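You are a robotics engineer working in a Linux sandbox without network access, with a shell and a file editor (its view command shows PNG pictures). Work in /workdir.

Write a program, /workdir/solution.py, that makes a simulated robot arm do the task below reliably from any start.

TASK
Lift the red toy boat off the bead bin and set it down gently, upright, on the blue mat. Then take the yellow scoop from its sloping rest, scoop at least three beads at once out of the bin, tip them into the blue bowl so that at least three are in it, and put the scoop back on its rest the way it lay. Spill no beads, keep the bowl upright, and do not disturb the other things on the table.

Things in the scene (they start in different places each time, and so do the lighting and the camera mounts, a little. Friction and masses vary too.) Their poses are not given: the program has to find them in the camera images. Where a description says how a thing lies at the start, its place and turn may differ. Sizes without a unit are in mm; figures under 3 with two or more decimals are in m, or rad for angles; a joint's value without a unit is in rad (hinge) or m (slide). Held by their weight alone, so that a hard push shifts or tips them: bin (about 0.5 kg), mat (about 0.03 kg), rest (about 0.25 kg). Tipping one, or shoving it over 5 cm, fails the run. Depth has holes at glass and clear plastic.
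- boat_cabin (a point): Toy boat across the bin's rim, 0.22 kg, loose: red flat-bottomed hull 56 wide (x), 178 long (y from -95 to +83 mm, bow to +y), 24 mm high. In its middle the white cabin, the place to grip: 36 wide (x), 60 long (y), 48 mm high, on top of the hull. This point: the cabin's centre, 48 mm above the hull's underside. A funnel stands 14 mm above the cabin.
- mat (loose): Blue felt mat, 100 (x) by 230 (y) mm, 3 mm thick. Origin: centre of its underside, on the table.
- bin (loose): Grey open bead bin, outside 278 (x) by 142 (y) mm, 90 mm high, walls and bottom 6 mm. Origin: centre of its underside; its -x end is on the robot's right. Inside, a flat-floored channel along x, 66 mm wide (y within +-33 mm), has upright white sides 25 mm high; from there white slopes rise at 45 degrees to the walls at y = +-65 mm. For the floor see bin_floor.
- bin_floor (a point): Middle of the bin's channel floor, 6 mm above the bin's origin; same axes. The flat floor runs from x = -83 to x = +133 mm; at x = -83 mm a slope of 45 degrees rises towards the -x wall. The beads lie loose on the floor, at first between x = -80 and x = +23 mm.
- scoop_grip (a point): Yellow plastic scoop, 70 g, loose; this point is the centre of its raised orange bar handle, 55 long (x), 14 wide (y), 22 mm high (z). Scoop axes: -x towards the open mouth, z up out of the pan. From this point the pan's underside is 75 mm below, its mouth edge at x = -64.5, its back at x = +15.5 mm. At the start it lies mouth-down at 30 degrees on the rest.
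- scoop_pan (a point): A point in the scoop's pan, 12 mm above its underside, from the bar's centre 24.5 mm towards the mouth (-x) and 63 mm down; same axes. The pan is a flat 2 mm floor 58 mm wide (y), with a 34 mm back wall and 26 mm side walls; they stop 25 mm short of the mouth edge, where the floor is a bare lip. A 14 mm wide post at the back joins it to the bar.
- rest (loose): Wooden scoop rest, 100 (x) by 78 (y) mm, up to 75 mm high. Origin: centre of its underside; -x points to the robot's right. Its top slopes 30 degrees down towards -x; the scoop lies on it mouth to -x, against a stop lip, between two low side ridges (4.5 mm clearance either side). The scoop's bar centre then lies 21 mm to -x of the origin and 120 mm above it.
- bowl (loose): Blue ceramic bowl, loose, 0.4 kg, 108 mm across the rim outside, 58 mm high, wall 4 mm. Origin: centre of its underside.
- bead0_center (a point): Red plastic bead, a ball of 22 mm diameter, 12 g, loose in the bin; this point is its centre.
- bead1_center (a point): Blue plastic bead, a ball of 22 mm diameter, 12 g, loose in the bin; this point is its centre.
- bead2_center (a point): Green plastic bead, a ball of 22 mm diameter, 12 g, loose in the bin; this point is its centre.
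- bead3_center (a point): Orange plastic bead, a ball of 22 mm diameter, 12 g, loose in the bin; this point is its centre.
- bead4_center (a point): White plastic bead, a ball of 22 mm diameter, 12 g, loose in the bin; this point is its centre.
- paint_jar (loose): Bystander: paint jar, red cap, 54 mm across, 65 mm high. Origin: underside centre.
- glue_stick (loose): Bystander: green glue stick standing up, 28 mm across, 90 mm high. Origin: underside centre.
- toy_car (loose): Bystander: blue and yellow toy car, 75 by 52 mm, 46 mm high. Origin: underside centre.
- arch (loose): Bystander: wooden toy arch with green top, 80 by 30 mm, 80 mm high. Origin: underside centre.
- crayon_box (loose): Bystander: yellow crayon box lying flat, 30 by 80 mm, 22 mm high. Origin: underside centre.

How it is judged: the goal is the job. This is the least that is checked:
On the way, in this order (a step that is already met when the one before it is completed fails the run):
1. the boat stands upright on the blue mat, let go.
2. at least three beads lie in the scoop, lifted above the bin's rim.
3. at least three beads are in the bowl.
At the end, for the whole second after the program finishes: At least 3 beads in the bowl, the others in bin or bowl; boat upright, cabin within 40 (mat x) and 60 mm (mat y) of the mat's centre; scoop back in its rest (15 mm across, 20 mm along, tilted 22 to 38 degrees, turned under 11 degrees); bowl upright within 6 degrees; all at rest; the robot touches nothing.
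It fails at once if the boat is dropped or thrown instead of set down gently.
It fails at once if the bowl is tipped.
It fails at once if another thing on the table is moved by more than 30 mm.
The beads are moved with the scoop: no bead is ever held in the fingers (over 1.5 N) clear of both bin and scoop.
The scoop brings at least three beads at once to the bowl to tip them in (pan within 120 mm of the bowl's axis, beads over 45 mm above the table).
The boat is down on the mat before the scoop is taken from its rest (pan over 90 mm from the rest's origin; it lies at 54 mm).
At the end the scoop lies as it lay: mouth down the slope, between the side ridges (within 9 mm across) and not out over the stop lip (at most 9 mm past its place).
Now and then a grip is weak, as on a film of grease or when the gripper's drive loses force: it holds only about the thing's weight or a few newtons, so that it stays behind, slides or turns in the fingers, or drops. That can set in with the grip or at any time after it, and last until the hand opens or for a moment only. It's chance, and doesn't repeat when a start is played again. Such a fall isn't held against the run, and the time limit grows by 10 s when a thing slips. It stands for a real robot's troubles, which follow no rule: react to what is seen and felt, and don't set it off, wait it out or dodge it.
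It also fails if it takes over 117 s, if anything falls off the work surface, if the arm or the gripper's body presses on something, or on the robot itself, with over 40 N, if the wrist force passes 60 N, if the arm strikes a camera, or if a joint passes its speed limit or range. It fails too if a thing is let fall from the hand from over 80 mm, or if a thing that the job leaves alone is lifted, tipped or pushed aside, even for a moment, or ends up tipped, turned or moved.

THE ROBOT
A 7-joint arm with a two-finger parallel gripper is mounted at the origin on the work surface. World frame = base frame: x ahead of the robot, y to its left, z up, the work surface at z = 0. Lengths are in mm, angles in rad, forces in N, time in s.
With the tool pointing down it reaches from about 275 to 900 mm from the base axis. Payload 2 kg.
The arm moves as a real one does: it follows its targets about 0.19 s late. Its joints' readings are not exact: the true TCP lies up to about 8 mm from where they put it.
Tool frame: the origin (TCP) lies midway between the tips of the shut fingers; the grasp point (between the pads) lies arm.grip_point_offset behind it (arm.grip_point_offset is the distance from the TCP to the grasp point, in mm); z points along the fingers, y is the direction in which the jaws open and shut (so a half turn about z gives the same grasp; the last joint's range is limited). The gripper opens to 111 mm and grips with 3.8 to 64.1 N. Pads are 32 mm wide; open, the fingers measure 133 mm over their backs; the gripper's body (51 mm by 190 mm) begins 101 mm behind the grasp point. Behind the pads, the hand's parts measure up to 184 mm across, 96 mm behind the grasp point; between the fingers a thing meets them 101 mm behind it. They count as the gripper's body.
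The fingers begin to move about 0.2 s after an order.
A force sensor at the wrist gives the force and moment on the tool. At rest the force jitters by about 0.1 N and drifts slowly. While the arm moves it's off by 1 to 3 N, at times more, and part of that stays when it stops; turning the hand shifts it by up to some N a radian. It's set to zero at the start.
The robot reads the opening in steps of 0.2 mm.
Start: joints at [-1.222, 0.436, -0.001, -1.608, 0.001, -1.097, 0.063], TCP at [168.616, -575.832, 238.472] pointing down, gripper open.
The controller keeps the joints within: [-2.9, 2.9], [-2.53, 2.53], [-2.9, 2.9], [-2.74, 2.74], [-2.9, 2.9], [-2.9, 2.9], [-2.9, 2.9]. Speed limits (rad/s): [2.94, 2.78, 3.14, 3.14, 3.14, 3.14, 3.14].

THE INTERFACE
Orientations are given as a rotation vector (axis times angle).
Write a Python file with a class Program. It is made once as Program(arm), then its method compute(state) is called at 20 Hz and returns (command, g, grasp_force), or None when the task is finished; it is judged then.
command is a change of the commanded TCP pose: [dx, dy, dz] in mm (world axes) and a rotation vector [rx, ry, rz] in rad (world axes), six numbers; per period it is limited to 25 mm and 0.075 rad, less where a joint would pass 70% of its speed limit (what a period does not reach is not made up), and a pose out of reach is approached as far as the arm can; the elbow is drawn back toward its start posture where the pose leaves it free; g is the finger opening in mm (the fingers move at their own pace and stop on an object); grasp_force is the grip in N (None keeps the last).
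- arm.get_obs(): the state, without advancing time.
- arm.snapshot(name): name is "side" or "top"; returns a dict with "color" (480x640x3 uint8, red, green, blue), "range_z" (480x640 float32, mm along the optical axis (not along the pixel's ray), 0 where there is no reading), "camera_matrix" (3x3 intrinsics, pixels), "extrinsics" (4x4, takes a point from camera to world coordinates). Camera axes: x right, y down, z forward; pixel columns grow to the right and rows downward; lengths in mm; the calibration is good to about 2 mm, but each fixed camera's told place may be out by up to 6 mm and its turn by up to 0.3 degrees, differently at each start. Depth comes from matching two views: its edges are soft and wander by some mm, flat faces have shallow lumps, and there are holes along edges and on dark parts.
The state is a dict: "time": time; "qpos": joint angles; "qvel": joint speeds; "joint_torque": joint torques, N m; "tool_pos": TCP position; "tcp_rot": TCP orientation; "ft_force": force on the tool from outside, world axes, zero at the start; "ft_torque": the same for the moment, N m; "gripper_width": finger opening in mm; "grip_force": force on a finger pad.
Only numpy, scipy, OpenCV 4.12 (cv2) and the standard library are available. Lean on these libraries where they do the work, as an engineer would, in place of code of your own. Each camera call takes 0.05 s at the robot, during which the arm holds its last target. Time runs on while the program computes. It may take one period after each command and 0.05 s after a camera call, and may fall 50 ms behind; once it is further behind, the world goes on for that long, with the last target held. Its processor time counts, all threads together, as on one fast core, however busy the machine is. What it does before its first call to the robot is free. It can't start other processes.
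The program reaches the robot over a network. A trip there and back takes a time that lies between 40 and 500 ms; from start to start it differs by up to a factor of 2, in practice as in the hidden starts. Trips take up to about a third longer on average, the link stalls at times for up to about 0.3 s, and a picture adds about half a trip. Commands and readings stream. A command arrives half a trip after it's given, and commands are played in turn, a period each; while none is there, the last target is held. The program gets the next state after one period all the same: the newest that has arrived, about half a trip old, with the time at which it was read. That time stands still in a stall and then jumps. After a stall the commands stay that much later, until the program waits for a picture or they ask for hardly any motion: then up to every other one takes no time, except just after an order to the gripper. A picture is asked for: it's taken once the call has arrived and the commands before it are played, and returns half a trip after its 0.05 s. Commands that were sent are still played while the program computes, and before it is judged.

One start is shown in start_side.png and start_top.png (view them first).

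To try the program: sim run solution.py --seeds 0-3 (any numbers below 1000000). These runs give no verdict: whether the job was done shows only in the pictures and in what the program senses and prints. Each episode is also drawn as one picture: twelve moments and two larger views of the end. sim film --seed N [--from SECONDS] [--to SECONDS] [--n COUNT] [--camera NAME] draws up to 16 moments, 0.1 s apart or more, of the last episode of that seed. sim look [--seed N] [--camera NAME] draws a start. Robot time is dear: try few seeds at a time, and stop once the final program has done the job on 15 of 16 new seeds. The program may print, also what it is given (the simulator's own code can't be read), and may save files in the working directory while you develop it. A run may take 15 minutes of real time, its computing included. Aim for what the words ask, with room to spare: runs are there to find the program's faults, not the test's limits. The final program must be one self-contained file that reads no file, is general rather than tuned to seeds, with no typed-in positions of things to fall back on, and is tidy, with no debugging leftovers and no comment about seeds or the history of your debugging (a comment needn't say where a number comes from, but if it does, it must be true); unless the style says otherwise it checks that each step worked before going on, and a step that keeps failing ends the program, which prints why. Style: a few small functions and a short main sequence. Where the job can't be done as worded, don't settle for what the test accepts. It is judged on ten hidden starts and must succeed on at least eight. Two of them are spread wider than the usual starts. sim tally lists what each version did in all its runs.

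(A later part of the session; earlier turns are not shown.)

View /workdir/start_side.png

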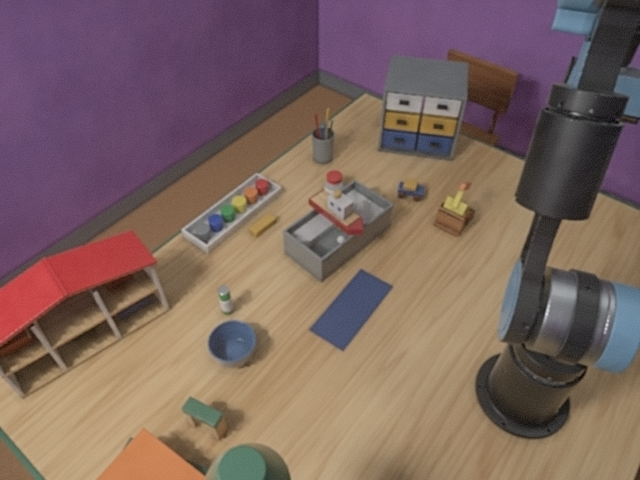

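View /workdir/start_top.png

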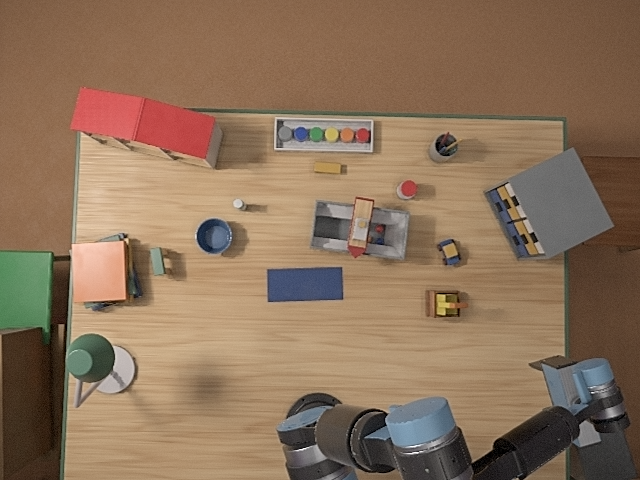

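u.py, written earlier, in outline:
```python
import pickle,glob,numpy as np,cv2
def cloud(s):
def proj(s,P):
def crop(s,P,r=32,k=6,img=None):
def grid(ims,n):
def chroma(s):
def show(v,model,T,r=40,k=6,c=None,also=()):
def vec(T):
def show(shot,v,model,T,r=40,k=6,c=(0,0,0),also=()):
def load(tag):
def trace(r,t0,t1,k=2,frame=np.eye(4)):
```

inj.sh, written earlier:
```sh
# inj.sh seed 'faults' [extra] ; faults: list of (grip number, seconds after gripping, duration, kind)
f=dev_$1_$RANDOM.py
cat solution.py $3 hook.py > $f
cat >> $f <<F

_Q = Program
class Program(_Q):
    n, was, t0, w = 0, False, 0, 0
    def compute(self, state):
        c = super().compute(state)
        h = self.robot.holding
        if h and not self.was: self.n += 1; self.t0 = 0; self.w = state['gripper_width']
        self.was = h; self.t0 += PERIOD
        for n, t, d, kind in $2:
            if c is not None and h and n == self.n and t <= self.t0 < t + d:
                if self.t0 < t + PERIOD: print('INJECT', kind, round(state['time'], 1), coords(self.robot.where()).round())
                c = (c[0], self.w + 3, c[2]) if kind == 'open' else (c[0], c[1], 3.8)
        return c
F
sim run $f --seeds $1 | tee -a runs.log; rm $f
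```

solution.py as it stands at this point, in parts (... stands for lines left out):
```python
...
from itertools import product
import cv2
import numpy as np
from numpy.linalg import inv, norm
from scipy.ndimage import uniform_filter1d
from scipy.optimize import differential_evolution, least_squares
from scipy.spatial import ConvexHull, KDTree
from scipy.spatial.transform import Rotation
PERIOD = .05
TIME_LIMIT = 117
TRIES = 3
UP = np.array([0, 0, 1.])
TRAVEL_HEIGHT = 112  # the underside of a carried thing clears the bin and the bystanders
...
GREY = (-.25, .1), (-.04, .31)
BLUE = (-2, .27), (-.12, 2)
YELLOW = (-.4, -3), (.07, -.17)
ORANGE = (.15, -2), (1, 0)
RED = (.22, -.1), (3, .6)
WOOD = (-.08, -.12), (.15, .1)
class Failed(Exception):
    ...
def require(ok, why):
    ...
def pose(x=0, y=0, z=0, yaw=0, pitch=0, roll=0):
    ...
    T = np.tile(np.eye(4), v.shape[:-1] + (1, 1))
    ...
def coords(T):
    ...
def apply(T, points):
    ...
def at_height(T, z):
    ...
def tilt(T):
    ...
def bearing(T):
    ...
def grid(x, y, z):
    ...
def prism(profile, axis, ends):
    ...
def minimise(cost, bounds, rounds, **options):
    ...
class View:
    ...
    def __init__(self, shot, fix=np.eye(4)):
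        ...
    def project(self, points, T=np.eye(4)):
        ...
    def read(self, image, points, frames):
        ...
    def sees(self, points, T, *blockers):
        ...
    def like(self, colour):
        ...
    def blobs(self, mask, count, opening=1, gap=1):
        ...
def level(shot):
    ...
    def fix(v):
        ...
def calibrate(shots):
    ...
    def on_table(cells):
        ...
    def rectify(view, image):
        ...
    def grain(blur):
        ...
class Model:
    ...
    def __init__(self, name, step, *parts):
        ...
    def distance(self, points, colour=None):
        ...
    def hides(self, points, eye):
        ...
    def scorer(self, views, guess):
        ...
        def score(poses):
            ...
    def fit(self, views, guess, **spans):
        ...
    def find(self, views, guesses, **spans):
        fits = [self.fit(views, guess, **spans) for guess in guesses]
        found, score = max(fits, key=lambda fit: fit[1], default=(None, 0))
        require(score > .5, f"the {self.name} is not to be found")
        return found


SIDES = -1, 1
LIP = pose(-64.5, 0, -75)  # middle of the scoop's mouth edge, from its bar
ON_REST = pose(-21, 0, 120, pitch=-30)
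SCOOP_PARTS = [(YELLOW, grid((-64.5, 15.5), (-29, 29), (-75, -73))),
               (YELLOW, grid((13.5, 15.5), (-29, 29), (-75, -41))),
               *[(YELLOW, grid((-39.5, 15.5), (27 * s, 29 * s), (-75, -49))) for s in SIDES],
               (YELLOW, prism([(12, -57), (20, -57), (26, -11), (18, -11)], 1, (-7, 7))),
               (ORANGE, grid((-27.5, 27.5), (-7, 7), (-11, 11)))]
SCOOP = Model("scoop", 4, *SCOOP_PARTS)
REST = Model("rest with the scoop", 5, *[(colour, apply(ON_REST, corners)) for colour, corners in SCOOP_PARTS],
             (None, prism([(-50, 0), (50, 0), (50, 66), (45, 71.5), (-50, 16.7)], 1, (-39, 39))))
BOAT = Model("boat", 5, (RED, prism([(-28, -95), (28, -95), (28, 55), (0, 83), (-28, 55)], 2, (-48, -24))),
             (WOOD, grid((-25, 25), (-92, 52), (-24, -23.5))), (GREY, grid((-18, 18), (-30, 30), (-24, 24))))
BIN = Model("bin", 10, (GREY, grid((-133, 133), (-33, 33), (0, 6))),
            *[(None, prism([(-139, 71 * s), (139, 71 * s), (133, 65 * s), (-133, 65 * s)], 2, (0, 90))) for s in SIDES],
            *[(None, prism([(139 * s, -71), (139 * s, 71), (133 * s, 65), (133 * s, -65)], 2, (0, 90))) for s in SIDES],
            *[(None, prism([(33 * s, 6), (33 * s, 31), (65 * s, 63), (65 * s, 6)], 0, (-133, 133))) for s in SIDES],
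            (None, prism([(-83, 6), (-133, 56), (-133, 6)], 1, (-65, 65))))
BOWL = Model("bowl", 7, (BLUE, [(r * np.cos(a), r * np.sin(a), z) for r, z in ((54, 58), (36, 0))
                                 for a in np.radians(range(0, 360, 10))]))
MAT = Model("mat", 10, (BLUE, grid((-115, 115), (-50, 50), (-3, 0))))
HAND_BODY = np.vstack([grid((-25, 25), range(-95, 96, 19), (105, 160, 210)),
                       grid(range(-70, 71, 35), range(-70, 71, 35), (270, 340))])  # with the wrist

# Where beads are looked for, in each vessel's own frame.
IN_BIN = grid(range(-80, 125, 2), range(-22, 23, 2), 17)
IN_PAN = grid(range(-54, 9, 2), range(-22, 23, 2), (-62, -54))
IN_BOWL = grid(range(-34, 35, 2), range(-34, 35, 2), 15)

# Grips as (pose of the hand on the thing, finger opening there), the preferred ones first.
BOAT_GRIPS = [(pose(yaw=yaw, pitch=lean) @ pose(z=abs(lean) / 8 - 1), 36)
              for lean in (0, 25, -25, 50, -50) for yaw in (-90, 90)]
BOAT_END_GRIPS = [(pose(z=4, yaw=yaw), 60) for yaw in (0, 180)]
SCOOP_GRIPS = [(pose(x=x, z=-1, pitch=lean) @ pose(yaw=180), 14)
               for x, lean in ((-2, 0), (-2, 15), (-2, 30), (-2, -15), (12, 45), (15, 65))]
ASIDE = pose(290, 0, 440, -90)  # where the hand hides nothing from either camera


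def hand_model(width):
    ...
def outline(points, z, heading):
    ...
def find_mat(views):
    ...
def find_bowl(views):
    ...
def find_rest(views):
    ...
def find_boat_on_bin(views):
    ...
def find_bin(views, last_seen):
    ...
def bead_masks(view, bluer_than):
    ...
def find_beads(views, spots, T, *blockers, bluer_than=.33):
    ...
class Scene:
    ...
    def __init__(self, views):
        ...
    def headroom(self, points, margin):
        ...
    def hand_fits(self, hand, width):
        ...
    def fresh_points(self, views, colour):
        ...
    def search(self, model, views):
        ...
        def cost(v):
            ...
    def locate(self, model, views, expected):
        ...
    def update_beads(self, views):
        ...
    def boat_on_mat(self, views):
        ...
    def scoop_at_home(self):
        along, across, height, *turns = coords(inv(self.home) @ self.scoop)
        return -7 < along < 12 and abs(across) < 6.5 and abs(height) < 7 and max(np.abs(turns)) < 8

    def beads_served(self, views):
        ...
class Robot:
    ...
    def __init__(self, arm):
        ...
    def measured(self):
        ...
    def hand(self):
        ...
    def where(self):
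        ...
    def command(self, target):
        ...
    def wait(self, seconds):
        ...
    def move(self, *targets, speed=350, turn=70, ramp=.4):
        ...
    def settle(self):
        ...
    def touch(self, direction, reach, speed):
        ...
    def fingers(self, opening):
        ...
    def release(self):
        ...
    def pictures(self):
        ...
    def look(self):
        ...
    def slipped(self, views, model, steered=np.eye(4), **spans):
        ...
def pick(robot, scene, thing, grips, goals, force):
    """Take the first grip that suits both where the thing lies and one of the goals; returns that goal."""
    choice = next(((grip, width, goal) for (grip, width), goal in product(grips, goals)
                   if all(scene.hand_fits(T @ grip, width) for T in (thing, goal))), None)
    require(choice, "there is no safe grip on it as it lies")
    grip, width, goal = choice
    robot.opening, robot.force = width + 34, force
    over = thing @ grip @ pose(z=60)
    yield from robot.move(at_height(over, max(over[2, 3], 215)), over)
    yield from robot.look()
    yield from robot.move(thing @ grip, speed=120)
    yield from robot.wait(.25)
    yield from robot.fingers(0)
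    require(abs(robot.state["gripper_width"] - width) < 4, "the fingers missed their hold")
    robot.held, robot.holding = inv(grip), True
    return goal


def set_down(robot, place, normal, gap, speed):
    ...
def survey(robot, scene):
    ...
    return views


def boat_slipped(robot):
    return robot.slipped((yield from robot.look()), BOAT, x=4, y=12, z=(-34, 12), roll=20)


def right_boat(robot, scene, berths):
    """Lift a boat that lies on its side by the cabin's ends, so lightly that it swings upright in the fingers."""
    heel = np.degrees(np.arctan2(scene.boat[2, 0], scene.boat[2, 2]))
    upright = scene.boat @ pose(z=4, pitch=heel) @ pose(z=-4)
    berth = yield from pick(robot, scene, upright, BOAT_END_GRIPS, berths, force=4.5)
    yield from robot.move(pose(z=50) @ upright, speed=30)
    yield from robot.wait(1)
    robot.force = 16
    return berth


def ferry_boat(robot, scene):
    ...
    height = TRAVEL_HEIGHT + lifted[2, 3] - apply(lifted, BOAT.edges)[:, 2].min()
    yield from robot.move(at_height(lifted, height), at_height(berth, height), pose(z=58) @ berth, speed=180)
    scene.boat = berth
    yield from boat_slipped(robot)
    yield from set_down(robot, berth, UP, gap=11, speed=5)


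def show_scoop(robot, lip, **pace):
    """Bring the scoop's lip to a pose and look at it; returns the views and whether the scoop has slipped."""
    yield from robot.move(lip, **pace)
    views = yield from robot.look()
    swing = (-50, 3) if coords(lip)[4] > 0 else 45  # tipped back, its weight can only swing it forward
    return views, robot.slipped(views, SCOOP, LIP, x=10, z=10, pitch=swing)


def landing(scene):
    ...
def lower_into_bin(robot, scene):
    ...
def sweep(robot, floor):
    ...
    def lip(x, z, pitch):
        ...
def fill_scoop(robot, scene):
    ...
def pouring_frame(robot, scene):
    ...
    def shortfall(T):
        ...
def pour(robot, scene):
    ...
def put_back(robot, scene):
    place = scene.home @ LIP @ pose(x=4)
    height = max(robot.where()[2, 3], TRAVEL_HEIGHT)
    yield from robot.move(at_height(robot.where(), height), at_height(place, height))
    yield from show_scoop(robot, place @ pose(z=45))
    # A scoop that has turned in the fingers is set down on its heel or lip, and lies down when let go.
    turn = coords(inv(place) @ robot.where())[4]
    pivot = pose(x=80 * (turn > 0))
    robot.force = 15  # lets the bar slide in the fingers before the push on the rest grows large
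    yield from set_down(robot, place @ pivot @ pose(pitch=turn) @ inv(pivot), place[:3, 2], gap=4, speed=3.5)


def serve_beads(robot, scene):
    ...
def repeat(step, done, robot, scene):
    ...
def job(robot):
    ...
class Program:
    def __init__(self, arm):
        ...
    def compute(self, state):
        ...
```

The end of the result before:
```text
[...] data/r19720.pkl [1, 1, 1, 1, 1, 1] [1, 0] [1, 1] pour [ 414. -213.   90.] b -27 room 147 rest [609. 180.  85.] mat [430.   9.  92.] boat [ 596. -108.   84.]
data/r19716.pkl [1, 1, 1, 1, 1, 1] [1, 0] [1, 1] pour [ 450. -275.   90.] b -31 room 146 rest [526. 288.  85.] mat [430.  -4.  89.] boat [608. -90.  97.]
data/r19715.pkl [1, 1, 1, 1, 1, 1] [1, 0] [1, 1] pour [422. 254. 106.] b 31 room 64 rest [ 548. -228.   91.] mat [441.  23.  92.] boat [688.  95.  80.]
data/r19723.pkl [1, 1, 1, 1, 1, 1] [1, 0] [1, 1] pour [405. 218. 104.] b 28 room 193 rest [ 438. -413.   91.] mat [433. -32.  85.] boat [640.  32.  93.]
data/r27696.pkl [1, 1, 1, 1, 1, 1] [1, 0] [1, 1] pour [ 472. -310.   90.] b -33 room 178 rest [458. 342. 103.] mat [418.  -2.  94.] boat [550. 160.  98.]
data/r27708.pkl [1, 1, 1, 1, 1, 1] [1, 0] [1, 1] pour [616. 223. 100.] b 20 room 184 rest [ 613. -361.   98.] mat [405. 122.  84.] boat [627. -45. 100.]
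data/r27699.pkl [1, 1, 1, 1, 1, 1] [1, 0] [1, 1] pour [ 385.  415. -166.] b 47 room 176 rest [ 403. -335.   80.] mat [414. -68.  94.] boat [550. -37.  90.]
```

```bash
cd /workdir && (bash inj.sh 22 "[(1,2.2,0.8,'open')]" > o1 2>&1 &
bash inj.sh 41 "[(1,2.5,0.8,'open')]" > o2 2>&1 &
bash inj.sh 42 "[(1,3.0,0.4,'open')]" > o3 2>&1 &
bash inj.sh 43 "[]" > o4 2>&1 & wait); cat o1 o2 o3 o4 | grep -v " hand \|^    0.0"
```

```text
seed 22: ran (74.42 s, 4.92 s of it while the program computed)
  peaks (forces smoothed over 0.04 s; joint_speed as a share of its limit): {'wrist_N': 22.1, 'joint_speed': 0.49}
  printed:
    rec 1100
    9.4 boat [-2.32 -1.05 -0.66  0.    0.   -1.57] 0.81 0.01
    INJECT open 11.3 [526.  30. 160.  52.   0.   0.]
    ferry_boat: it slipped out of the fingers.
    16.4 found bin [629.72 -40.11   1.93  92.2    0.     0.  ]
       beads {'red': -64, 'orange': -25, 'green': -30, 'blue': -62, 'white': 0}
       beads {}
    16.4 boat [ 17.05 -16.23 -13.4    7.91 -11.36  -9.8 ] 0.3 0.19
    16.4 boat [  7.62  -3.74 -11.2   -6.32  18.27   9.29] 0.28 -0.02
    16.4 boat [ 1.91 -2.94  1.53 -8.2   6.5  -1.77] 0.75 0.07
    16.4 boat [ 8.17 -7.47  4.02 -9.06 -4.76 -0.57] 0.75 0.05
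    16.4 boat [ 3.76  0.4   2.48 -5.44  0.    0.6 ] 0.82 0.04
    16.4 found boat [ 446.93  -36.61   25.14 -132.48  -81.45  147.31]
    30.0 boat [ 4.98  2.58  9.5   0.    0.   18.06] 0.68 0.17
    The boat has moved in the fingers.
    37.1 touch after -0.0 of 18.0
    44.5 found bin [630.11 -40.23   1.18  92.41   0.     0.  ]
       beads {'red': -66, 'orange': -25, 'green': -28, 'blue': -62, 'white': 2}
       beads {}
    44.5 boat [-17.8    2.03   6.94  11.04 -17.8  -13.33] 0.55 0.07
    44.5 boat [-13.32  10.63 -14.09 -11.32   6.55   8.12] 0.57 0.03
    44.5 boat [ 0.95 -1.41  0.4  -0.61 -2.03  0.66] 0.87 0.01
    44.5 boat [ 1.03 -3.21 -3.72  5.37 12.07 -0.95] 0.75 0.03
    44.5 boat [-0.17 -2.39 -4.22  4.49  9.41 -1.33] 0.75 0.02
    44.5 found boat [382.61 130.84  26.17 163.96 -78.4  177.53]
    57.6 boat [ 4.99  7.41 11.82  0.    0.   17.16] 0.64 0.18
    The boat has moved in the fingers.
    63.9 touch after -0.0 of 18.0
    71.3 found bin [629.74 -40.11   1.79  92.09   0.     0.  ]
       beads {'red': -66, 'orange': -26, 'green': -30, 'blue': -62, 'white': 0}
       beads {}
    71.3 boat [ 16.64 -19.17  11.01  -5.22  18.94  11.02] 0.29 -0.01
    71.3 boat [ 17.09  18.55  15.01  12.3  -18.09  -4.68] 0.58 0.29
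    71.3 boat [-1.47  0.65  1.05 -0.72  0.4   0.25] 0.81 0.01
    71.3 boat [-1.29 -0.28  0.55  0.3   1.28 -0.03] 0.81 0.01
    71.3 boat [-1.53  0.48  0.02 -0.54 -0.82 -0.47] 0.81 0.01
    71.3 found boat [460.11 107.68  51.64  -9.8    7.7   -1.93]
    Stopped: ferry_boat did not work in 3 tries.
seed 22 drawn, picture: /workdir/pics/film_51_22.png
1 run
seed 41: ran (42.24 s, 2.36 s of it while the program computed)
  peaks (forces smoothed over 0.04 s; joint_speed as a share of its limit): {'wrist_N': 52.41, 'joint_speed': 0.5}
  printed:
    rec 1102
    10.1 boat [ 0.16 -1.18  2.98  0.    0.    2.72] 0.77 0.02
    INJECT open 12.3 [452.  40. 160.  28.   0.   0.]
    ferry_boat: it slipped out of the fingers.
    17.4 found bin [548.69 138.13  -1.98  95.58   0.     0.  ]
       beads {'red': -64, 'orange': -32, 'green': -30, 'blue': -64, 'white': 8}
       beads {}
    17.4 boat [-19.15 -10.13  -9.3   -0.54   9.41   0.72] 0.54 0.17
    17.4 boat [-19.22 -13.57  -2.03  10.86 -17.27   5.67] 0.61 0.08
    17.4 boat [ 8.46  2.87  0.92 -3.97  7.14 -1.97] 0.81 0.01
    17.4 boat [ 7.22  2.73  0.74 -4.23  5.45 -1.9 ] 0.81 0.0
    17.4 boat [ -9.2   -4.46   3.15 -14.88  -7.2   -1.93] 0.72 0.04
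    17.4 found boat [ 377.87  -12.49   32.19 -106.24  -82.8   125.02]
    31.3 boat [ 4.98 12.24  8.03  0.    0.   23.11] 0.63 0.17
    The boat has moved in the fingers.
    Stopped: the arm cannot reach the pose.
seed 41 drawn, picture: /workdir/pics/film_52_41.png
1 run
seed 42: ran (105.37 s, 3.21 s of it while the program computed)
  peaks (forces smoothed over 0.04 s; joint_speed as a share of its limit): {'wrist_N': 17.97, 'joint_speed': 0.45}
  printed:
    rec 1107
    8.6 boat [-1.84 -1.76 -1.   -0.    0.    3.2 ] 0.78 0.02
    INJECT open 11.2 [432.  62. 146.   7.   0.   0.]
    ferry_boat: it slipped out of the fingers.
    14.8 found bin [591.24  96.34   0.3   93.61   0.     0.  ]
       beads {'red': -68, 'orange': -30, 'green': -26, 'blue': -66, 'white': 4}
       beads {}
    14.8 boat [-12.21   5.32   2.14   8.42   1.28   1.72] 0.81 0.26
    The boat is on the mat.
    24.1 scoop [-2.34  0.   -1.12 -0.   -0.13  0.  ] 0.72 0.01
    29.8 touch after 7.01 of 15.0
    Putting the scoop back for a new grip: the scoop gives way in the fingers instead of resting firmly on the floor.
    34.2 scoop [ 2.61 -0.    1.79  0.    4.52  0.  ] 0.71 0.01
    36.5 touch after 0.0 of 11.0
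    40.3 found bin [591.19  96.49   0.07  93.51   0.     0.  ]
       beads {'red': -68, 'orange': -30, 'green': -26, 'blue': -68, 'white': 4}
       beads {}
    40.3 scoop [-19.06  -1.45   5.73   0.17  13.95   0.98] 0.77 0.25
    48.1 found bin [591.19  96.49   0.    93.51   0.     0.  ]
       beads {'red': -68, 'orange': -30, 'green': -26, 'blue': -68, 'white': 4}
       beads {}
    51.7 scoop [-3.5   0.   -4.11 -0.   -1.19  0.  ] 0.71 0.02
    56.1 touch after 1.77 of 15.0
    67.3 scoop [-1.19  0.    4.98 -0.   -0.5   0.  ] 0.59 0.01
       beads {'red': -24, 'green': -4, 'blue': -20, 'white': -2}
    Beads in the scoop: 4.
    67.3 pour [451.67 321.93   0.    87.74   0.     0.  ]
    70.8 scoop [ 2.05  0.   -3.9   0.    3.18 -0.  ] 0.7 0.01
    79.1 scoop [-2.06 -0.   -2.01  0.    0.63  0.  ] 0.7 0.01
    81.5 touch after 0.0 of 11.0
    85.1 found bin [591.48  93.53   0.18  93.18   0.     0.  ]
       beads {'orange': 80}
       beads {'green': 11, 'blue': -4, 'white': -10}
    85.1 scoop [-19.32  -1.55   4.06  -0.2   12.75   1.21] 0.77 0.24
    92.8 found bin [591.12  93.8    0.98  93.18   0.     0.  ]
       beads {'orange': 82}
       beads {'green': 10, 'blue': -4, 'white': -10}
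    96.9 scoop [-0.08 -0.    1.25 -0.    1.08 -0.  ] 0.72 0.01
    99.2 touch after 0.0 of 11.0
    102.9 found bin [591.36  93.65   0.52  93.1    0.     0.  ]
       beads {'orange': 82}
       beads {'green': 12, 'blue': -4, 'white': -10}
    102.9 scoop [-19.14   0.21   5.04   0.62  14.84   0.27] 0.76 0.24
    Stopped: serve_beads did not work in 3 tries.
seed 42 drawn, picture: /workdir/pics/film_54_42.png
1 run
seed 43: ran (69.42 s, 2.19 s of it while the program computed)
  peaks (forces smoothed over 0.04 s; joint_speed as a share of its limit): {'wrist_N': 21.32, 'joint_speed': 0.43}
  printed:
    rec 1101
    8.2 boat [ 2.39 -2.68 -2.75  0.    0.    0.18] 0.82 0.07
    11.6 boat [ 1.94  6.07 -0.41  0.    0.    2.84] 0.82 0.05
    15.2 touch after 3.04 of 18.0
    19.0 found bin [546.09 -39.02   0.92  96.43   0.     0.  ]
       beads {'red': -68, 'orange': -28, 'green': -30, 'blue': -68, 'white': -2}
       beads {}
    19.0 boat [ 1.88  1.28  1.61 -0.11 -1.83 -0.9 ] 0.85 0.03
    The boat is on the mat.
    28.8 scoop [ 0.58 -0.    0.95 -0.   -1.89 -0.  ] 0.82 0.01
    34.2 touch after 6.09 of 15.0
    45.4 scoop [-2.8   0.    4.11 -0.   -3.5   0.  ] 0.61 0.01
       beads {'red': -26, 'orange': -10, 'green': 0, 'blue': -28}
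    Beads in the scoop: 4.
    45.4 pour [ 385.04  415.63    0.   -166.41    0.      0.  ]
    49.8 scoop [-2.9   0.    1.91 -0.   -1.04  0.  ] 0.72 0.01
    58.9 scoop [ 0.4   0.    0.9  -0.   -1.37 -0.  ] 0.81 0.0
    63.2 touch after 3.74 of 11.0
    67.2 found bin [546.76 -40.14   0.75  96.54   0.     0.  ]
       beads {}
       beads {'red': -16, 'orange': 28, 'green': -18, 'blue': -8, 'white': 22}
    67.2 scoop [-0.02 -1.27 -0.05  1.84 -1.75  0.48] 0.84 0.02
    Done. The scoop is on its rest. Beads seen in the bowl: 5, bin: 0.
seed 43 drawn, picture: /workdir/pics/film_53_43.png
1 run
```

```bash
cd /workdir && grep " hand \|^    0.0" o3; python - <<'E'
from u import *
import u,solution as S
events(1107,4.5)
r=load(1107);sc=S.Scene(r['looks'][0][1]);print(S.coords(sc.home))
trace(r,29.4,31.2,2)
trace(r,34.5,37.5,2,sc.home@S.LIP)
ims=[]
for k in (0,3,6,7):
    sh,V=r['looks'][k];ims+=[show(s,v,S.REST,sc.home@np.linalg.inv(S.ON_REST),38,5,(0,0,60)) for s,v in zip(sh,V)]
cv2.imwrite('v.png',u.grid(ims,4))
E
```

View /workdir/v.png

```text
    0.0 found mat [428.36  61.31   3.    94.78   0.     0.  ]
    0.0 found bowl [451.67 321.93   0.     0.     0.     0.  ]
    0.0 found boat [588.88  70.7  138.    99.7    0.     0.  ]
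    0.0 found rest with the scoop [ 429.49 -196.34    0.     85.67    0.      0.  ]
    4.7 hand [2.49 3.58 3.78] 0.55
    8.6 hand [2.19 3.18 2.43] 0.52
    18.1 hand [ 3.83 -0.03  2.05] 0.58
    24.1 hand [4.35 2.42 1.74] 0.61
    34.2 hand [3.49 1.13 4.05] 0.6
    43.4 hand [ 4.18 -0.73  2.5 ] 0.59
    51.7 hand [4.02 3.24 2.5 ] 0.6
    67.3 hand [2.21 2.19 0.2 ] 0.57
    70.8 hand [ 0.16  2.92 -0.92] 0.61
    79.1 hand [3.56 1.16 3.58] 0.59
    88.2 hand [ 3.99 -0.54  2.93] 0.59
    96.9 hand [3.62 0.86 2.16] 0.6
  1107 3.0-3.4 [ 3.   3.2 -1.4] [514. -44. 221.  -5.   0.   0.]
  1107 7.2-8.0 [-2.3  0.4  3.9] [589.  71. 158. 100.   0.   0.]
  1107 36.3-37.0 [ 0.7 -0.   5.3] [ 428. -217.  124.  -94.   30.    0.]
  1107 39.0-39.4 [ 4.7 -1.8 -0.8] [303. -22. 421. -90.   3.   0.]
  1107 56.0-57.1 [-1.5 -1.8 16.5] [588. 146.  12.  94. -30.   0.]
  1107 80.8-82.0 [-0.7 -3.5 17.8] [ 428. -217.  124.  -94.   30.   -0.]
  1107 84.0-84.3 [ 4.6 -0.7 -2.1] [308. -31. 413. -91.   4.   0.]
  1107 98.7-99.7 [ 1.  -0.3  5.3] [ 428. -217.  124.  -94.   30.   -0.]
[ 427.83 -217.34  120.     85.54  -30.      0.  ]
29.57 [588.1  146.24   3.12  93.61 -30.     0.  ] [ 0.17 -0.31 -0.83] [-0.66 -0.04 -0.  ] 13.9 19.3
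29.67 [588.1  146.24   2.78  93.61 -30.     0.  ] [ 0.05  0.23 -0.25] [-0.66 -0.04  0.  ] 13.9 19.3
29.79 [588.1  146.24   1.99  93.61 -30.     0.  ] [0.1  0.64 0.72] [-0.45  0.02  0.  ] 13.9 19.3
29.88 [588.1  146.24   1.99  93.61 -30.     0.  ] [0.02 1.08 1.85] [-0.3   0.06  0.01] 13.9 19.3
29.98 [588.1  146.24   1.99  93.61 -30.     0.  ] [-0.12  1.09  1.74] [-0.27  0.06 -0.  ] 13.9 19.3
30.08 [588.1  146.24   1.99  93.61 -30.     0.  ] [-0.26  0.87  1.83] [-0.26  0.06  0.  ] 13.9 19.3
30.18 [588.1  146.24   1.99  93.61 -30.     0.  ] [0.14 0.88 1.76] [-0.28  0.03 -0.01] 13.9 19.3
30.28 [588.1  146.24   1.99  93.61 -30.     0.  ] [0.06 0.84 1.67] [-0.26  0.02 -0.  ] 13.9 19.3
30.39 [588.1  146.24   1.99  93.61 -30.     0.  ] [0.21 0.81 1.84] [-0.26  0.04  0.  ] 13.9 19.3
30.48 [588.1  146.24   1.99  93.61 -30.     0.  ] [0.26 0.92 2.05] [-0.25  0.03 -0.  ] 13.9 19.3
30.57 [588.1  146.24   1.99  93.61 -30.     0.  ] [0.35 0.99 2.21] [-0.26  0.03 -0.  ] 13.9 19.3
30.68 [588.1  146.24   1.99  93.61 -30.     0.  ] [0.29 0.89 1.87] [-0.25  0.03  0.  ] 13.9 19.3
30.77 [588.1  146.24   1.99  93.61 -30.     0.  ] [0.35 0.95 2.02] [-0.25  0.03 -0.01] 13.9 19.3
30.89 [588.1  146.24   1.99  93.61 -30.     0.  ] [0.49 0.88 1.97] [-0.26  0.03 -0.  ] 13.9 19.3
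30.98 [588.1  146.24   1.99  93.61 -30.     0.  ] [0.26 1.12 1.98] [-0.27  0.03 -0.01] 13.9 19.3
31.08 [588.1  146.24   7.23  93.61 -30.     0.  ] [0.42 0.84 1.86] [-0.27  0.02 -0.  ] 13.9 19.3
31.19 [588.1  146.24  19.46  93.61 -30.     0.  ] [0.16 0.88 1.88] [-0.28  0.03 -0.01] 13.9 19.3
34.94 [ 4.04  0.58 45.71  0.11 -0.    0.06] [ 0.42  0.53 -0.28] [-0.65  0.04 -0.  ] 13.9 19.3
35.04 [ 4.04  0.53 42.8   0.11 -0.    0.06] [ 0.05  0.21 -0.28] [-0.66  0.05  0.  ] 13.9 15.0
35.15 [ 4.04  0.46 38.59  0.11 -0.    0.06] [0.85 0.09 0.02] [-0.65  0.04 -0.  ] 13.9 15.0
35.25 [ 4.04  0.37 33.09  0.11 -0.    0.06] [ 0.05 -0.08 -0.15] [-0.66  0.04  0.01] 13.9 15.0
35.35 [ 4.04  0.28 27.27  0.11 -0.    0.06] [ 0.47  0.43 -0.22] [-0.65  0.05  0.  ] 13.9 15.0
35.43 [ 4.05  0.18 21.44  0.11 -0.    0.06] [0.38 0.06 0.39] [-0.66  0.05  0.01] 13.9 15.0
35.53 [ 4.05  0.08 15.62  0.11 -0.    0.06] [ 0.04 -0.74  0.03] [-0.65  0.06 -0.  ] 13.9 15.0
35.66 [ 4.05  0.   10.76  0.11 -0.    0.06] [ 0.37  0.16 -0.57] [-0.66  0.05  0.01] 13.9 15.0
35.73 [ 4.05 -0.05  7.21  0.11 -0.    0.06] [ 0.26 -0.36 -0.41] [-0.66  0.04  0.02] 13.9 15.0
35.85 [ 4.05 -0.09  4.94  0.11 -0.    0.06] [ 0.47  0.14 -0.14] [-0.65  0.04  0.  ] 13.9 15.0
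35.96 [ 4.05 -0.11  3.97  0.11 -0.    0.06] [ 0.59 -0.17 -1.19] [-0.66  0.04 -0.  ] 13.9 15.0
36.04 [ 4.05 -0.11  3.97  0.11 -0.    0.06] [ 0.61 -0.29 -0.51] [-0.66  0.05 -0.  ] 13.9 15.0
36.14 [ 4.05 -0.11  3.97  0.11 -0.    0.06] [-0.01  0.15 -0.81] [-0.66  0.06 -0.  ] 13.9 15.0
36.26 [ 4.05 -0.11  3.97  0.11 -0.    0.06] [ 0.22  0.03 -0.3 ] [-0.66  0.06 -0.  ] 13.9 15.0
36.35 [ 4.05 -0.11  3.97  0.11 -0.    0.06] [-0.99 -0.71  3.26] [-0.51  0.3   0.07] 13.9 15.0
36.45 [ 4.05 -0.11  3.97  0.11 -0.    0.06] [-0.52  0.16  4.72] [-0.24  0.36  0.1 ] 13.9 15.0
36.56 [  66.55   -0.07   77.97 -179.89    0.     -0.06] [-0.25 -0.29  4.1 ] [-0.36  0.25  0.06] 13.9 15.0
36.66 [  66.55   -0.07   77.97 -179.89    0.     -0.06] [ 0.27 -0.24  4.54] [-0.24  0.08  0.01] 13.9 15.0
36.76 [  66.55   -0.07   77.97 -179.89    0.     -0.06] [ 0.56 -0.17  4.68] [-0.24 -0.01 -0.03] 13.9 15.0
36.84 [  66.55   -0.07   77.97 -179.89    0.     -0.06] [ 0.71 -0.17  4.94] [-0.22 -0.08 -0.04] 13.9 15.0
36.96 [  66.55   -0.07   77.97 -179.89    0.     -0.06] [ 0.03 -0.01 -0.07] [-0.58  0.04  0.01] 25.6 0.0
37.05 [  66.55   -0.07   77.97 -179.89    0.     -0.06] [0.38 0.2  0.17] [-0.55  0.03  0.01] 45.3 0.0
37.16 [  66.55   -0.07   77.97 -179.89    0.     -0.06] [ 0.57  0.33 -0.  ] [-0.56  0.03  0.  ] 49.6 0.0
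37.25 [  66.55   -0.07   77.97 -179.89    0.     -0.06] [0.37 0.09 0.07] [-0.55  0.04  0.  ] 50.0 0.0
37.35 [  66.55   -0.07   80.75 -179.89    0.     -0.06] [ 0.38  0.41 -0.1 ] [-0.56  0.04  0.  ] 50.0 0.0
37.43 [  66.55   -0.08   87.23 -179.89    0.     -0.06] [0.08 0.36 0.32] [-0.56  0.04 -0.  ] 50.0 0.0
```

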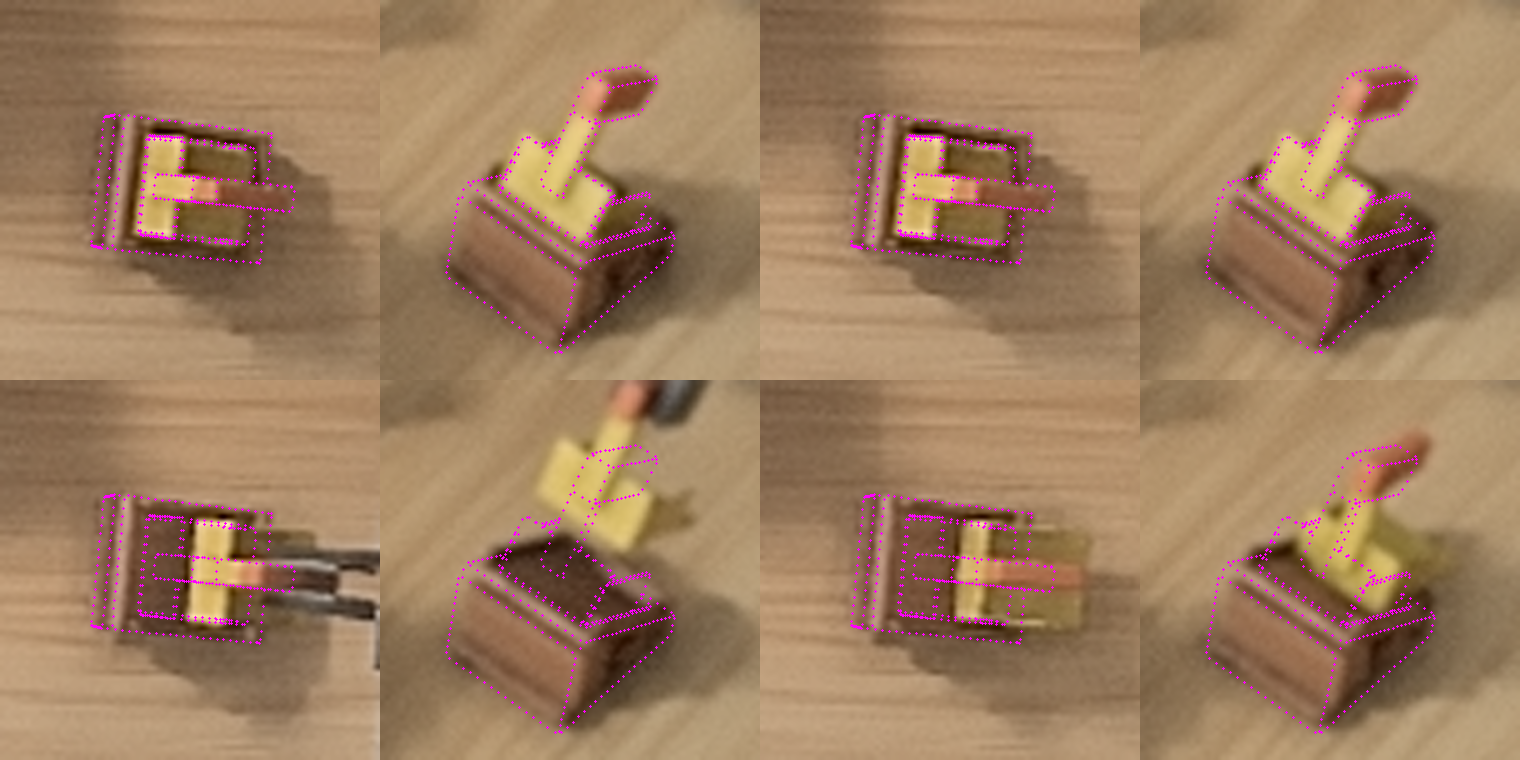

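```bash
cd /workdir && python - <<'E'
from u import *
import u,solution as S,glob,os
from itertools import groupby
for f in sorted(glob.glob('data/r*.pkl'),key=os.path.getmtime):
    try: L=pickle.load(open(f,'rb'))['log']
    except Exception: continue
    out=[]
    for k,g in groupby(L,key=lambda l:(l.get('f'),round(l['grip_force']))):
        g=list(g)
        if k[1]>0 and len(g)>8: out.append(f"{g[0]['time']:.0f}:{k[0]}>{k[1]}")
    print(f,*out)
r=load(1100);ims=[]
for k in (3,4,5,6):
    sh,V=r['looks'][k];T=S.pose(*sh[0]['error'])@sh[0]['goal'] if k in(4,5) else S.pose(430,40,30)
    ims+=[show(s,v,None,T,64,3,(0,0,-20)) for s,v in zip(sh,V)]
cv2.imwrite('v.png',u.grid(ims,4))
trace(r,21,28,4)
E
```

View /workdir/v.png

```text
data/r5965.pkl 10:15>15
data/r5964.pkl 10:15>15
data/r8864.pkl 10:15>15
data/r10171.pkl 8:15>15 24:40>40 56:15>15
data/r10174.pkl 9:15>15 26:40>40 56:15>15
data/r10173.pkl 8:15>15 27:40>40 60:15>15
data/r15323.pkl 8:18>18 26:45>45 61:15>15
data/r15324.pkl 9:18>18 28:45>45 63:15>15
data/r15325.pkl 9:18>18 30:45>45 65:15>15
data/r20293.pkl 9:16>16 21:45>45
data/r20301.pkl 9:16>16 23:45>45
data/r20295.pkl 8:16>16 24:45>45
data/r20290.pkl 9:16>16 24:45>45
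data/r31201.pkl 7:16>16 24:45>45 58:15>15
data/r31203.pkl 7:16>16 24:45>45 59:15>15
data/r2138.pkl 8:16>16 28:45>45 39:45>45 78:15>15
data/r2133.pkl 9:16>16 25:16>16 44:45>45 80:15>15
data/r2143.pkl 8:16>16 27:45>45 27:45>4 39:45>45 77:15>15
data/r11715.pkl 8:16>16 30:45>45
data/r11710.pkl 8:16>16 27:45>45
data/r11718.pkl 8:16>16 26:45>45 30:45>4 51:45>4 52:15>4 65:45>45 68:15>15 80:45>45 83:15>15
data/r11711.pkl 7:16>16 26:45>45 44:45>44 62:45>45 77:15>15 88:45>45 91:15>15
data/r19720.pkl 7:16>16 26:45>45 44:45>45 79:15>15
data/r19716.pkl 7:16>16 27:45>45 69:45>45 77:15>15
data/r19715.pkl 9:16>16 29:45>45 32:45>4 43:15>4 58:45>45 92:15>15
data/r19723.pkl 8:16>16 27:45>45 51:45>45 87:15>15
data/r27696.pkl 9:16>16 31:16>16 37:16>33 40:16>16
data/r27708.pkl 8:16>16
data/r27699.pkl 8:16>4 25:45>45 60:15>15
data/r1102.pkl 9:16>16 26:4.5>4 27:4.5>5 29:16>16 34:16>22 35:16>24 38:16>29
data/r1101.pkl 7:16>16 26:45>45 60:15>15
data/r1100.pkl 8:16>16 24:4.5>5 24:4.5>4 25:4.5>4 26:4.5>5 27:16>16 32:16>17 52:4.5>4 56:16>16 60:16>17 64:16>16
data/r1107.pkl 7:16>16 21:45>19 35:15>15 46:45>45 80:15>15 91:45>45 98:15>15
22.04 [445.36 -41.03  81.45  15.12   0.     4.61] [-0.01 -0.01  0.33] [-0.09 -0.03 -0.01] 94.1 0.0
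22.23 [444.82 -40.22  68.01  15.12   0.     4.61] [ 0.26 -0.2   0.44] [-0.09 -0.02 -0.01] 94.1 0.0
22.44 [443.97 -38.93  46.63  15.12   0.     4.61] [-0.06  0.1   0.34] [-0.08 -0.03  0.  ] 94.1 0.0
22.63 [443.33 -37.97  30.75  15.12   0.     4.61] [-0.34  0.32 -0.07] [-0.09 -0.02 -0.01] 94.1 0.0
22.83 [443.09 -37.6   24.64  15.12   0.     4.61] [-0.14 -0.69  1.68] [-0.08 -0.03 -0.01] 94.1 0.0
23.01 [443.09 -37.6   24.64  15.12   0.     4.61] [ 0.45 -0.38 -0.12] [-0.1  -0.03 -0.02] 94.1 0.0
23.23 [443.09 -37.6   24.64  15.12   0.     4.61] [ 0.01 -0.17  0.33] [-0.1  -0.01 -0.01] 94.1 0.0
23.41 [443.09 -37.6   24.64  15.12   0.     4.61] [ 0.22 -0.02 -0.05] [-0.09 -0.02 -0.  ] 94.1 0.0
23.64 [443.09 -37.6   24.64  15.12   0.     4.61] [-0.22  0.05  0.17] [-0.08 -0.01 -0.  ] 84.2 0.0
23.82 [443.09 -37.6   24.64  15.12   0.     4.61] [-0.38  0.69  3.77] [0.06 0.06 0.01] 61.5 4.5
24.04 [443.   -37.29  21.63  15.12   0.     4.61] [-0.26  0.88  6.15] [0.13 0.03 0.03] 61.5 4.5
24.22 [443.   -37.29  25.23  15.12   0.     4.61] [-0.41  0.89  6.16] [0.13 0.   0.02] 61.5 4.5
24.41 [443.   -37.29  30.95  15.12   0.     4.61] [ 0.55  0.38 -0.24] [-0.05 -0.16  0.01] 61.5 4.5
24.61 [443.   -37.29  36.83  15.12   0.     4.61] [-0.13  0.24 -2.03] [-0.21 -0.07 -0.  ] 61.3 4.4
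24.82 [443.   -37.29  42.71  15.12   0.     4.61] [ 0.68  0.17 -1.18] [-0.24 -0.05 -0.  ] 60.8 4.5
25.02 [443.   -37.29  48.59  15.12   0.     4.61] [ 0.25 -0.63 -1.08] [-0.21 -0.07  0.01] 61.3 4.4
25.24 [443.   -37.29  54.47  15.12   0.     4.61] [ 0.05 -0.46 -1.45] [-0.19 -0.07 -0.  ] 60.8 4.4
25.42 [443.   -37.29  60.36  15.12   0.     4.61] [ 0.15  0.41 -1.55] [-0.17 -0.06  0.  ] 60.5 4.5
25.64 [443.   -37.29  66.08  15.12   0.     4.61] [-0.65 -0.36 -2.39] [-0.15  0.    0.  ] 60.0 4.5
25.82 [443.   -37.29  69.67  15.12   0.     4.61] [ 0.9   0.13 -2.05] [-0.15 -0.   -0.01] 60.0 4.5
26.02 [443.   -37.29  70.65  15.12   0.     4.61] [-0.6  -0.63 -3.27] [-0.15  0.01 -0.01] 60.0 4.5
26.21 [443.   -37.29  70.65  15.12   0.     4.61] [ 0.33 -0.28 -1.73] [-0.14  0.02 -0.01] 60.0 4.5
26.44 [443.   -37.29  70.65  15.12   0.     4.61] [ 0.36 -0.59 -2.54] [-0.15  0.01 -0.01] 60.0 4.5
26.63 [443.   -37.29  70.65  15.12   0.     4.61] [ 0.43 -0.27 -2.35] [-0.14  0.02 -0.01] 60.0 4.5
26.84 [443.   -37.29  70.65  15.12   0.     4.61] [ 0.16 -0.06 -2.17] [-0.13  0.01 -0.01] 60.0 4.5
27.02 [443.   -37.29  71.63  15.12   0.     4.61] [ 0.19 -0.15 -2.41] [-0.14  0.01 -0.01] 60.0 4.5
27.23 [443.   -37.29  85.32  15.12   0.     4.61] [ 0.07 -0.33 -2.69] [-0.14  0.02 -0.01] 60.0 4.5
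27.44 [443.   -37.29 114.66  15.12   0.     4.61] [ 0.29 -0.11 -2.48] [-0.15 -0.02 -0.01] 60.0 16.0
27.62 [442.32 -34.51 146.94  14.75   0.     4.53] [-0.4   0.16 -3.5 ] [-0.14  0.04 -0.  ] 60.0 16.0
27.83 [438.23 -17.81 164.54  12.58   0.     4.04] [-0.45 -0.59 -3.81] [-0.16  0.01 -0.01] 60.0 16.0
```

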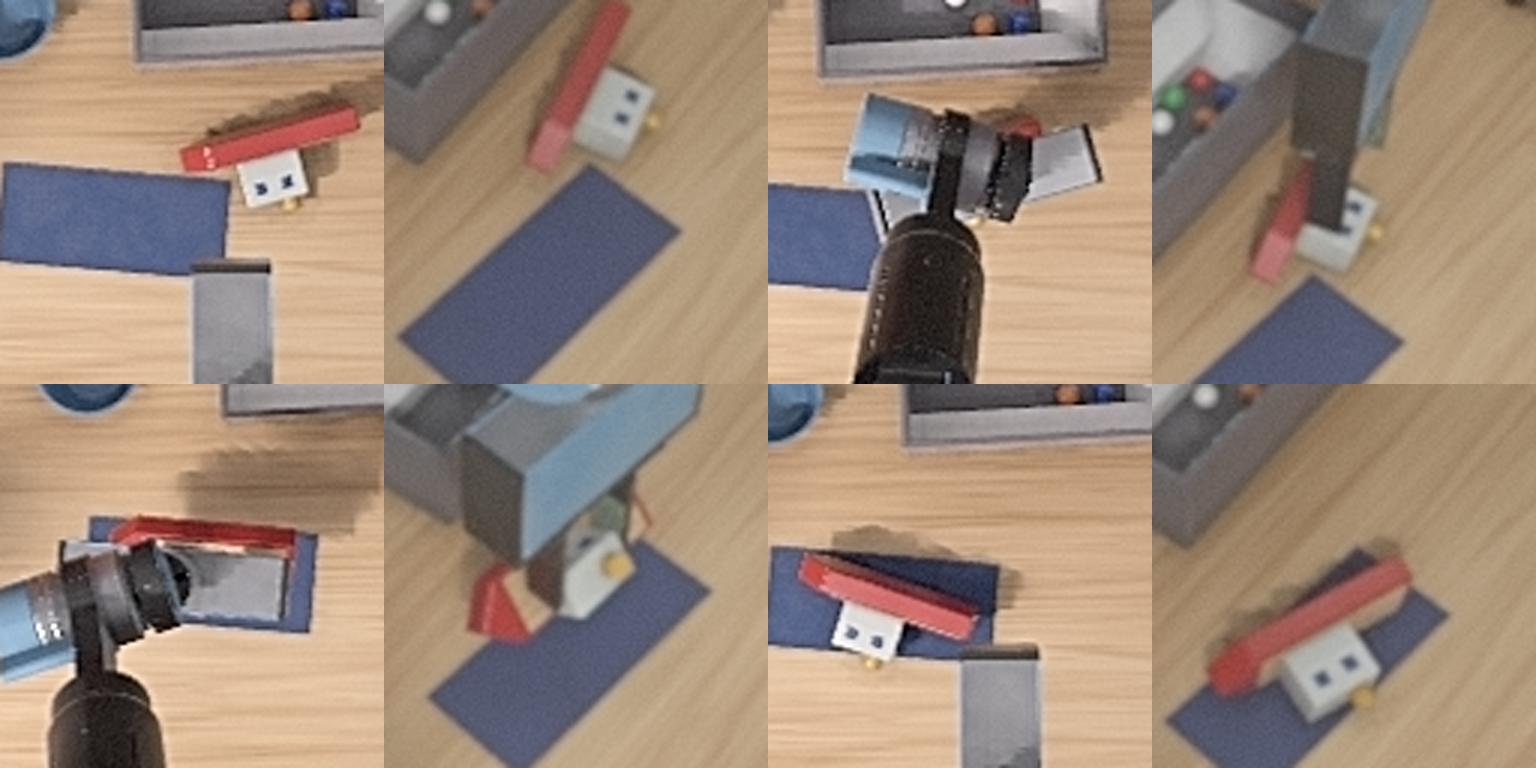

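```bash
cd /workdir && python - <<'E'
s=open('solution.py').read()
def rep(a,b):
    global s
    assert s.count(a)==1,a
    s=s.replace(a,b)
a=s.index('def right_boat');b=s.index('def show_scoop')
s=s[:a]+'''def right_boat(robot, scene):
    """Roll a boat that lies on its side over its lower edge, letting the cabin turn between the fingers."""
    heel = np.degrees(np.arctan2(scene.boat[2, 0], scene.boat[2, 2]))
    edge = pose(-28 * np.sign(heel), 0, -48)
    arc = [scene.boat @ edge @ pose(pitch=turn) @ inv(edge) @ pose(z=5, pitch=heel - turn)
           for turn in np.linspace(0, heel, 7)]
    yield from pick(robot, scene, arc[0], BOAT_END_GRIPS, arc[-1:], force=4)
    yield from robot.move(*pose(z=-4) @ arc[1:], speed=35)
    yield from robot.release()
    scene.boat = arc[-1]


def ferry_boat(robot, scene):
    start, berths = scene.boat, [scene.mat @ pose(z=48, yaw=90 * s) for s in SIDES]
    if abs(start[2, 0]) > .6:
        return (yield from right_boat(robot, scene))
    berth = yield from pick(robot, scene, start, BOAT_GRIPS, berths, force=16)
    yield from robot.move(pose(z=22) @ start, speed=80)
    if (yield from boat_slipped(robot)):
        return (yield from set_down(robot, start, UP, gap=3, speed=5))
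    height = TRAVEL_HEIGHT + start[2, 3] - apply(start, BOAT.edges)[:, 2].min()
    yield from robot.move(at_height(start, height), at_height(berth, height), pose(z=58) @ berth, speed=180)
    scene.boat = berth
    yield from boat_slipped(robot)
    yield from set_down(robot, berth, UP, gap=11, speed=5)


'''+s[b:]
rep('[(pose(z=4, yaw=yaw), 60) for yaw in (0, 180)]','[(pose(yaw=yaw), 60) for yaw in (0, 180)]')
rep('TRIES = 3','TRIES = 4')
rep('''    place = scene.home @ LIP @ pose(x=4)
''','''    place = scene.home @ LIP @ pose(x=9)  # short of the stop lip, which the scoop then slides down to
''')
rep('-7 < along < 12','-7 < along < 16')
rep('''"the fingers missed their hold")
''','''"the fingers missed their hold")
    require(robot.state["grip_force"] > .7 * force, "the grip is weaker than ordered")
''')
open('solution.py','w').write(s)
E
python - <<'E'
import pickle
for t in (1107,31201,2138,1100):
    L=pickle.load(open(f'/workdir/data/r{t}.pkl','rb'))['log']
    for i in range(1,len(L)):
        if L[i]['grip_force']>0 and L[i-1]['grip_force']==0: print(t,[(round(l['gripper_width']),round(l['grip_force'],1),round(l['where'][2,3])) for l in L[i-1:i+7]])
E
```

```text
1107 [(39, 0.0, 137), (36, 16.4, 137), (36, 16.0, 137), (36, 16.0, 138), (36, 16.0, 139), (36, 16.0, 140), (36, 16.0, 142), (36, 16.0, 144)]
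1107 [(28, 0.0, 118), (14, 45.0, 118), (14, 45.0, 118), (14, 45.0, 118), (14, 45.0, 24), (14, 45.0, 25), (14, 45.0, 28), (14, 45.0, 31)]
1107 [(30, 0.0, 114), (14, 0.4, 114), (14, 45.0, 114), (14, 45.0, 114), (14, 45.0, 28), (14, 45.0, 32), (14, 45.0, 38), (14, 45.0, 47)]
1107 [(19, 0.0, 112), (14, 45.0, 112), (14, 45.0, 112), (14, 45.0, 25), (14, 45.0, 30), (14, 45.0, 36), (14, 45.0, 45), (14, 45.0, 56)]
31201 [(46, 0.0, 137), (36, 16.5, 137), (36, 16.0, 137), (36, 16.0, 137), (36, 16.0, 138), (36, 16.0, 139), (36, 16.0, 140), (36, 16.0, 142)]
31201 [(26, 0.0, 118), (14, 44.5, 118), (14, 45.0, 118), (14, 45.0, 118), (14, 45.0, 24), (14, 45.0, 25), (14, 45.0, 28), (14, 45.0, 31)]
2138 [(48, 0.0, 137), (36, 10.4, 137), (36, 15.8, 137), (36, 15.8, 137), (36, 15.8, 138), (36, 15.8, 139), (36, 15.8, 140), (36, 15.8, 142)]
2138 [(21, 0.0, 118), (14, 45.0, 118), (14, 45.0, 118), (14, 45.0, 24), (14, 45.0, 25), (14, 45.0, 28), (14, 45.0, 31), (14, 45.0, 35)]
2138 [(30, 0.0, 120), (17, 0.6, 120), (14, 45.0, 120), (14, 45.0, 120), (14, 45.0, 120), (14, 45.0, 25), (14, 45.0, 26), (14, 45.0, 29)]
1100 [(43, 0.0, 137), (36, 16.0, 137), (36, 16.0, 137), (36, 16.0, 138), (36, 16.0, 139), (36, 16.0, 140), (36, 16.0, 142), (36, 16.0, 144)]
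1100 [(38, 0.0, 160), (39, 0.3, 160), (39, 0.0, 160), (39, 0.0, 160), (39, 0.0, 159), (39, 0.0, 157), (39, 0.0, 154), (39, 0.0, 151)]
1100 [(65, 0.0, 25), (62, 4.5, 25), (62, 4.5, 25), (62, 4.5, 25), (62, 4.5, 21), (62, 4.5, 21), (62, 4.5, 22), (62, 4.5, 22)]
1100 [(83, 0.0, 58), (93, 0.2, 58), (96, 0.3, 58), (97, 0.3, 58), (97, 0.3, 58), (97, 0.3, 58), (97, 0.3, 58), (97, 0.3, 60)]
1100 [(98, 0.0, 100), (98, 0.2, 102), (98, 0.1, 104), (98, 0.1, 105), (98, 0.1, 107), (98, 0.1, 111), (98, 0.0, 117), (98, 0.0, 125)]
1100 [(67, 0.0, 25), (61, 4.4, 25), (61, 4.5, 25), (61, 4.5, 25), (61, 4.5, 22), (61, 4.5, 22), (61, 4.5, 22), (61, 4.5, 23)]
1100 [(76, 0.0, 57), (92, 0.3, 57), (95, 0.1, 57), (97, 0.0, 57), (98, 0.0, 57), (98, 0.0, 57), (98, 0.0, 58), (98, 0.0, 60)]
```

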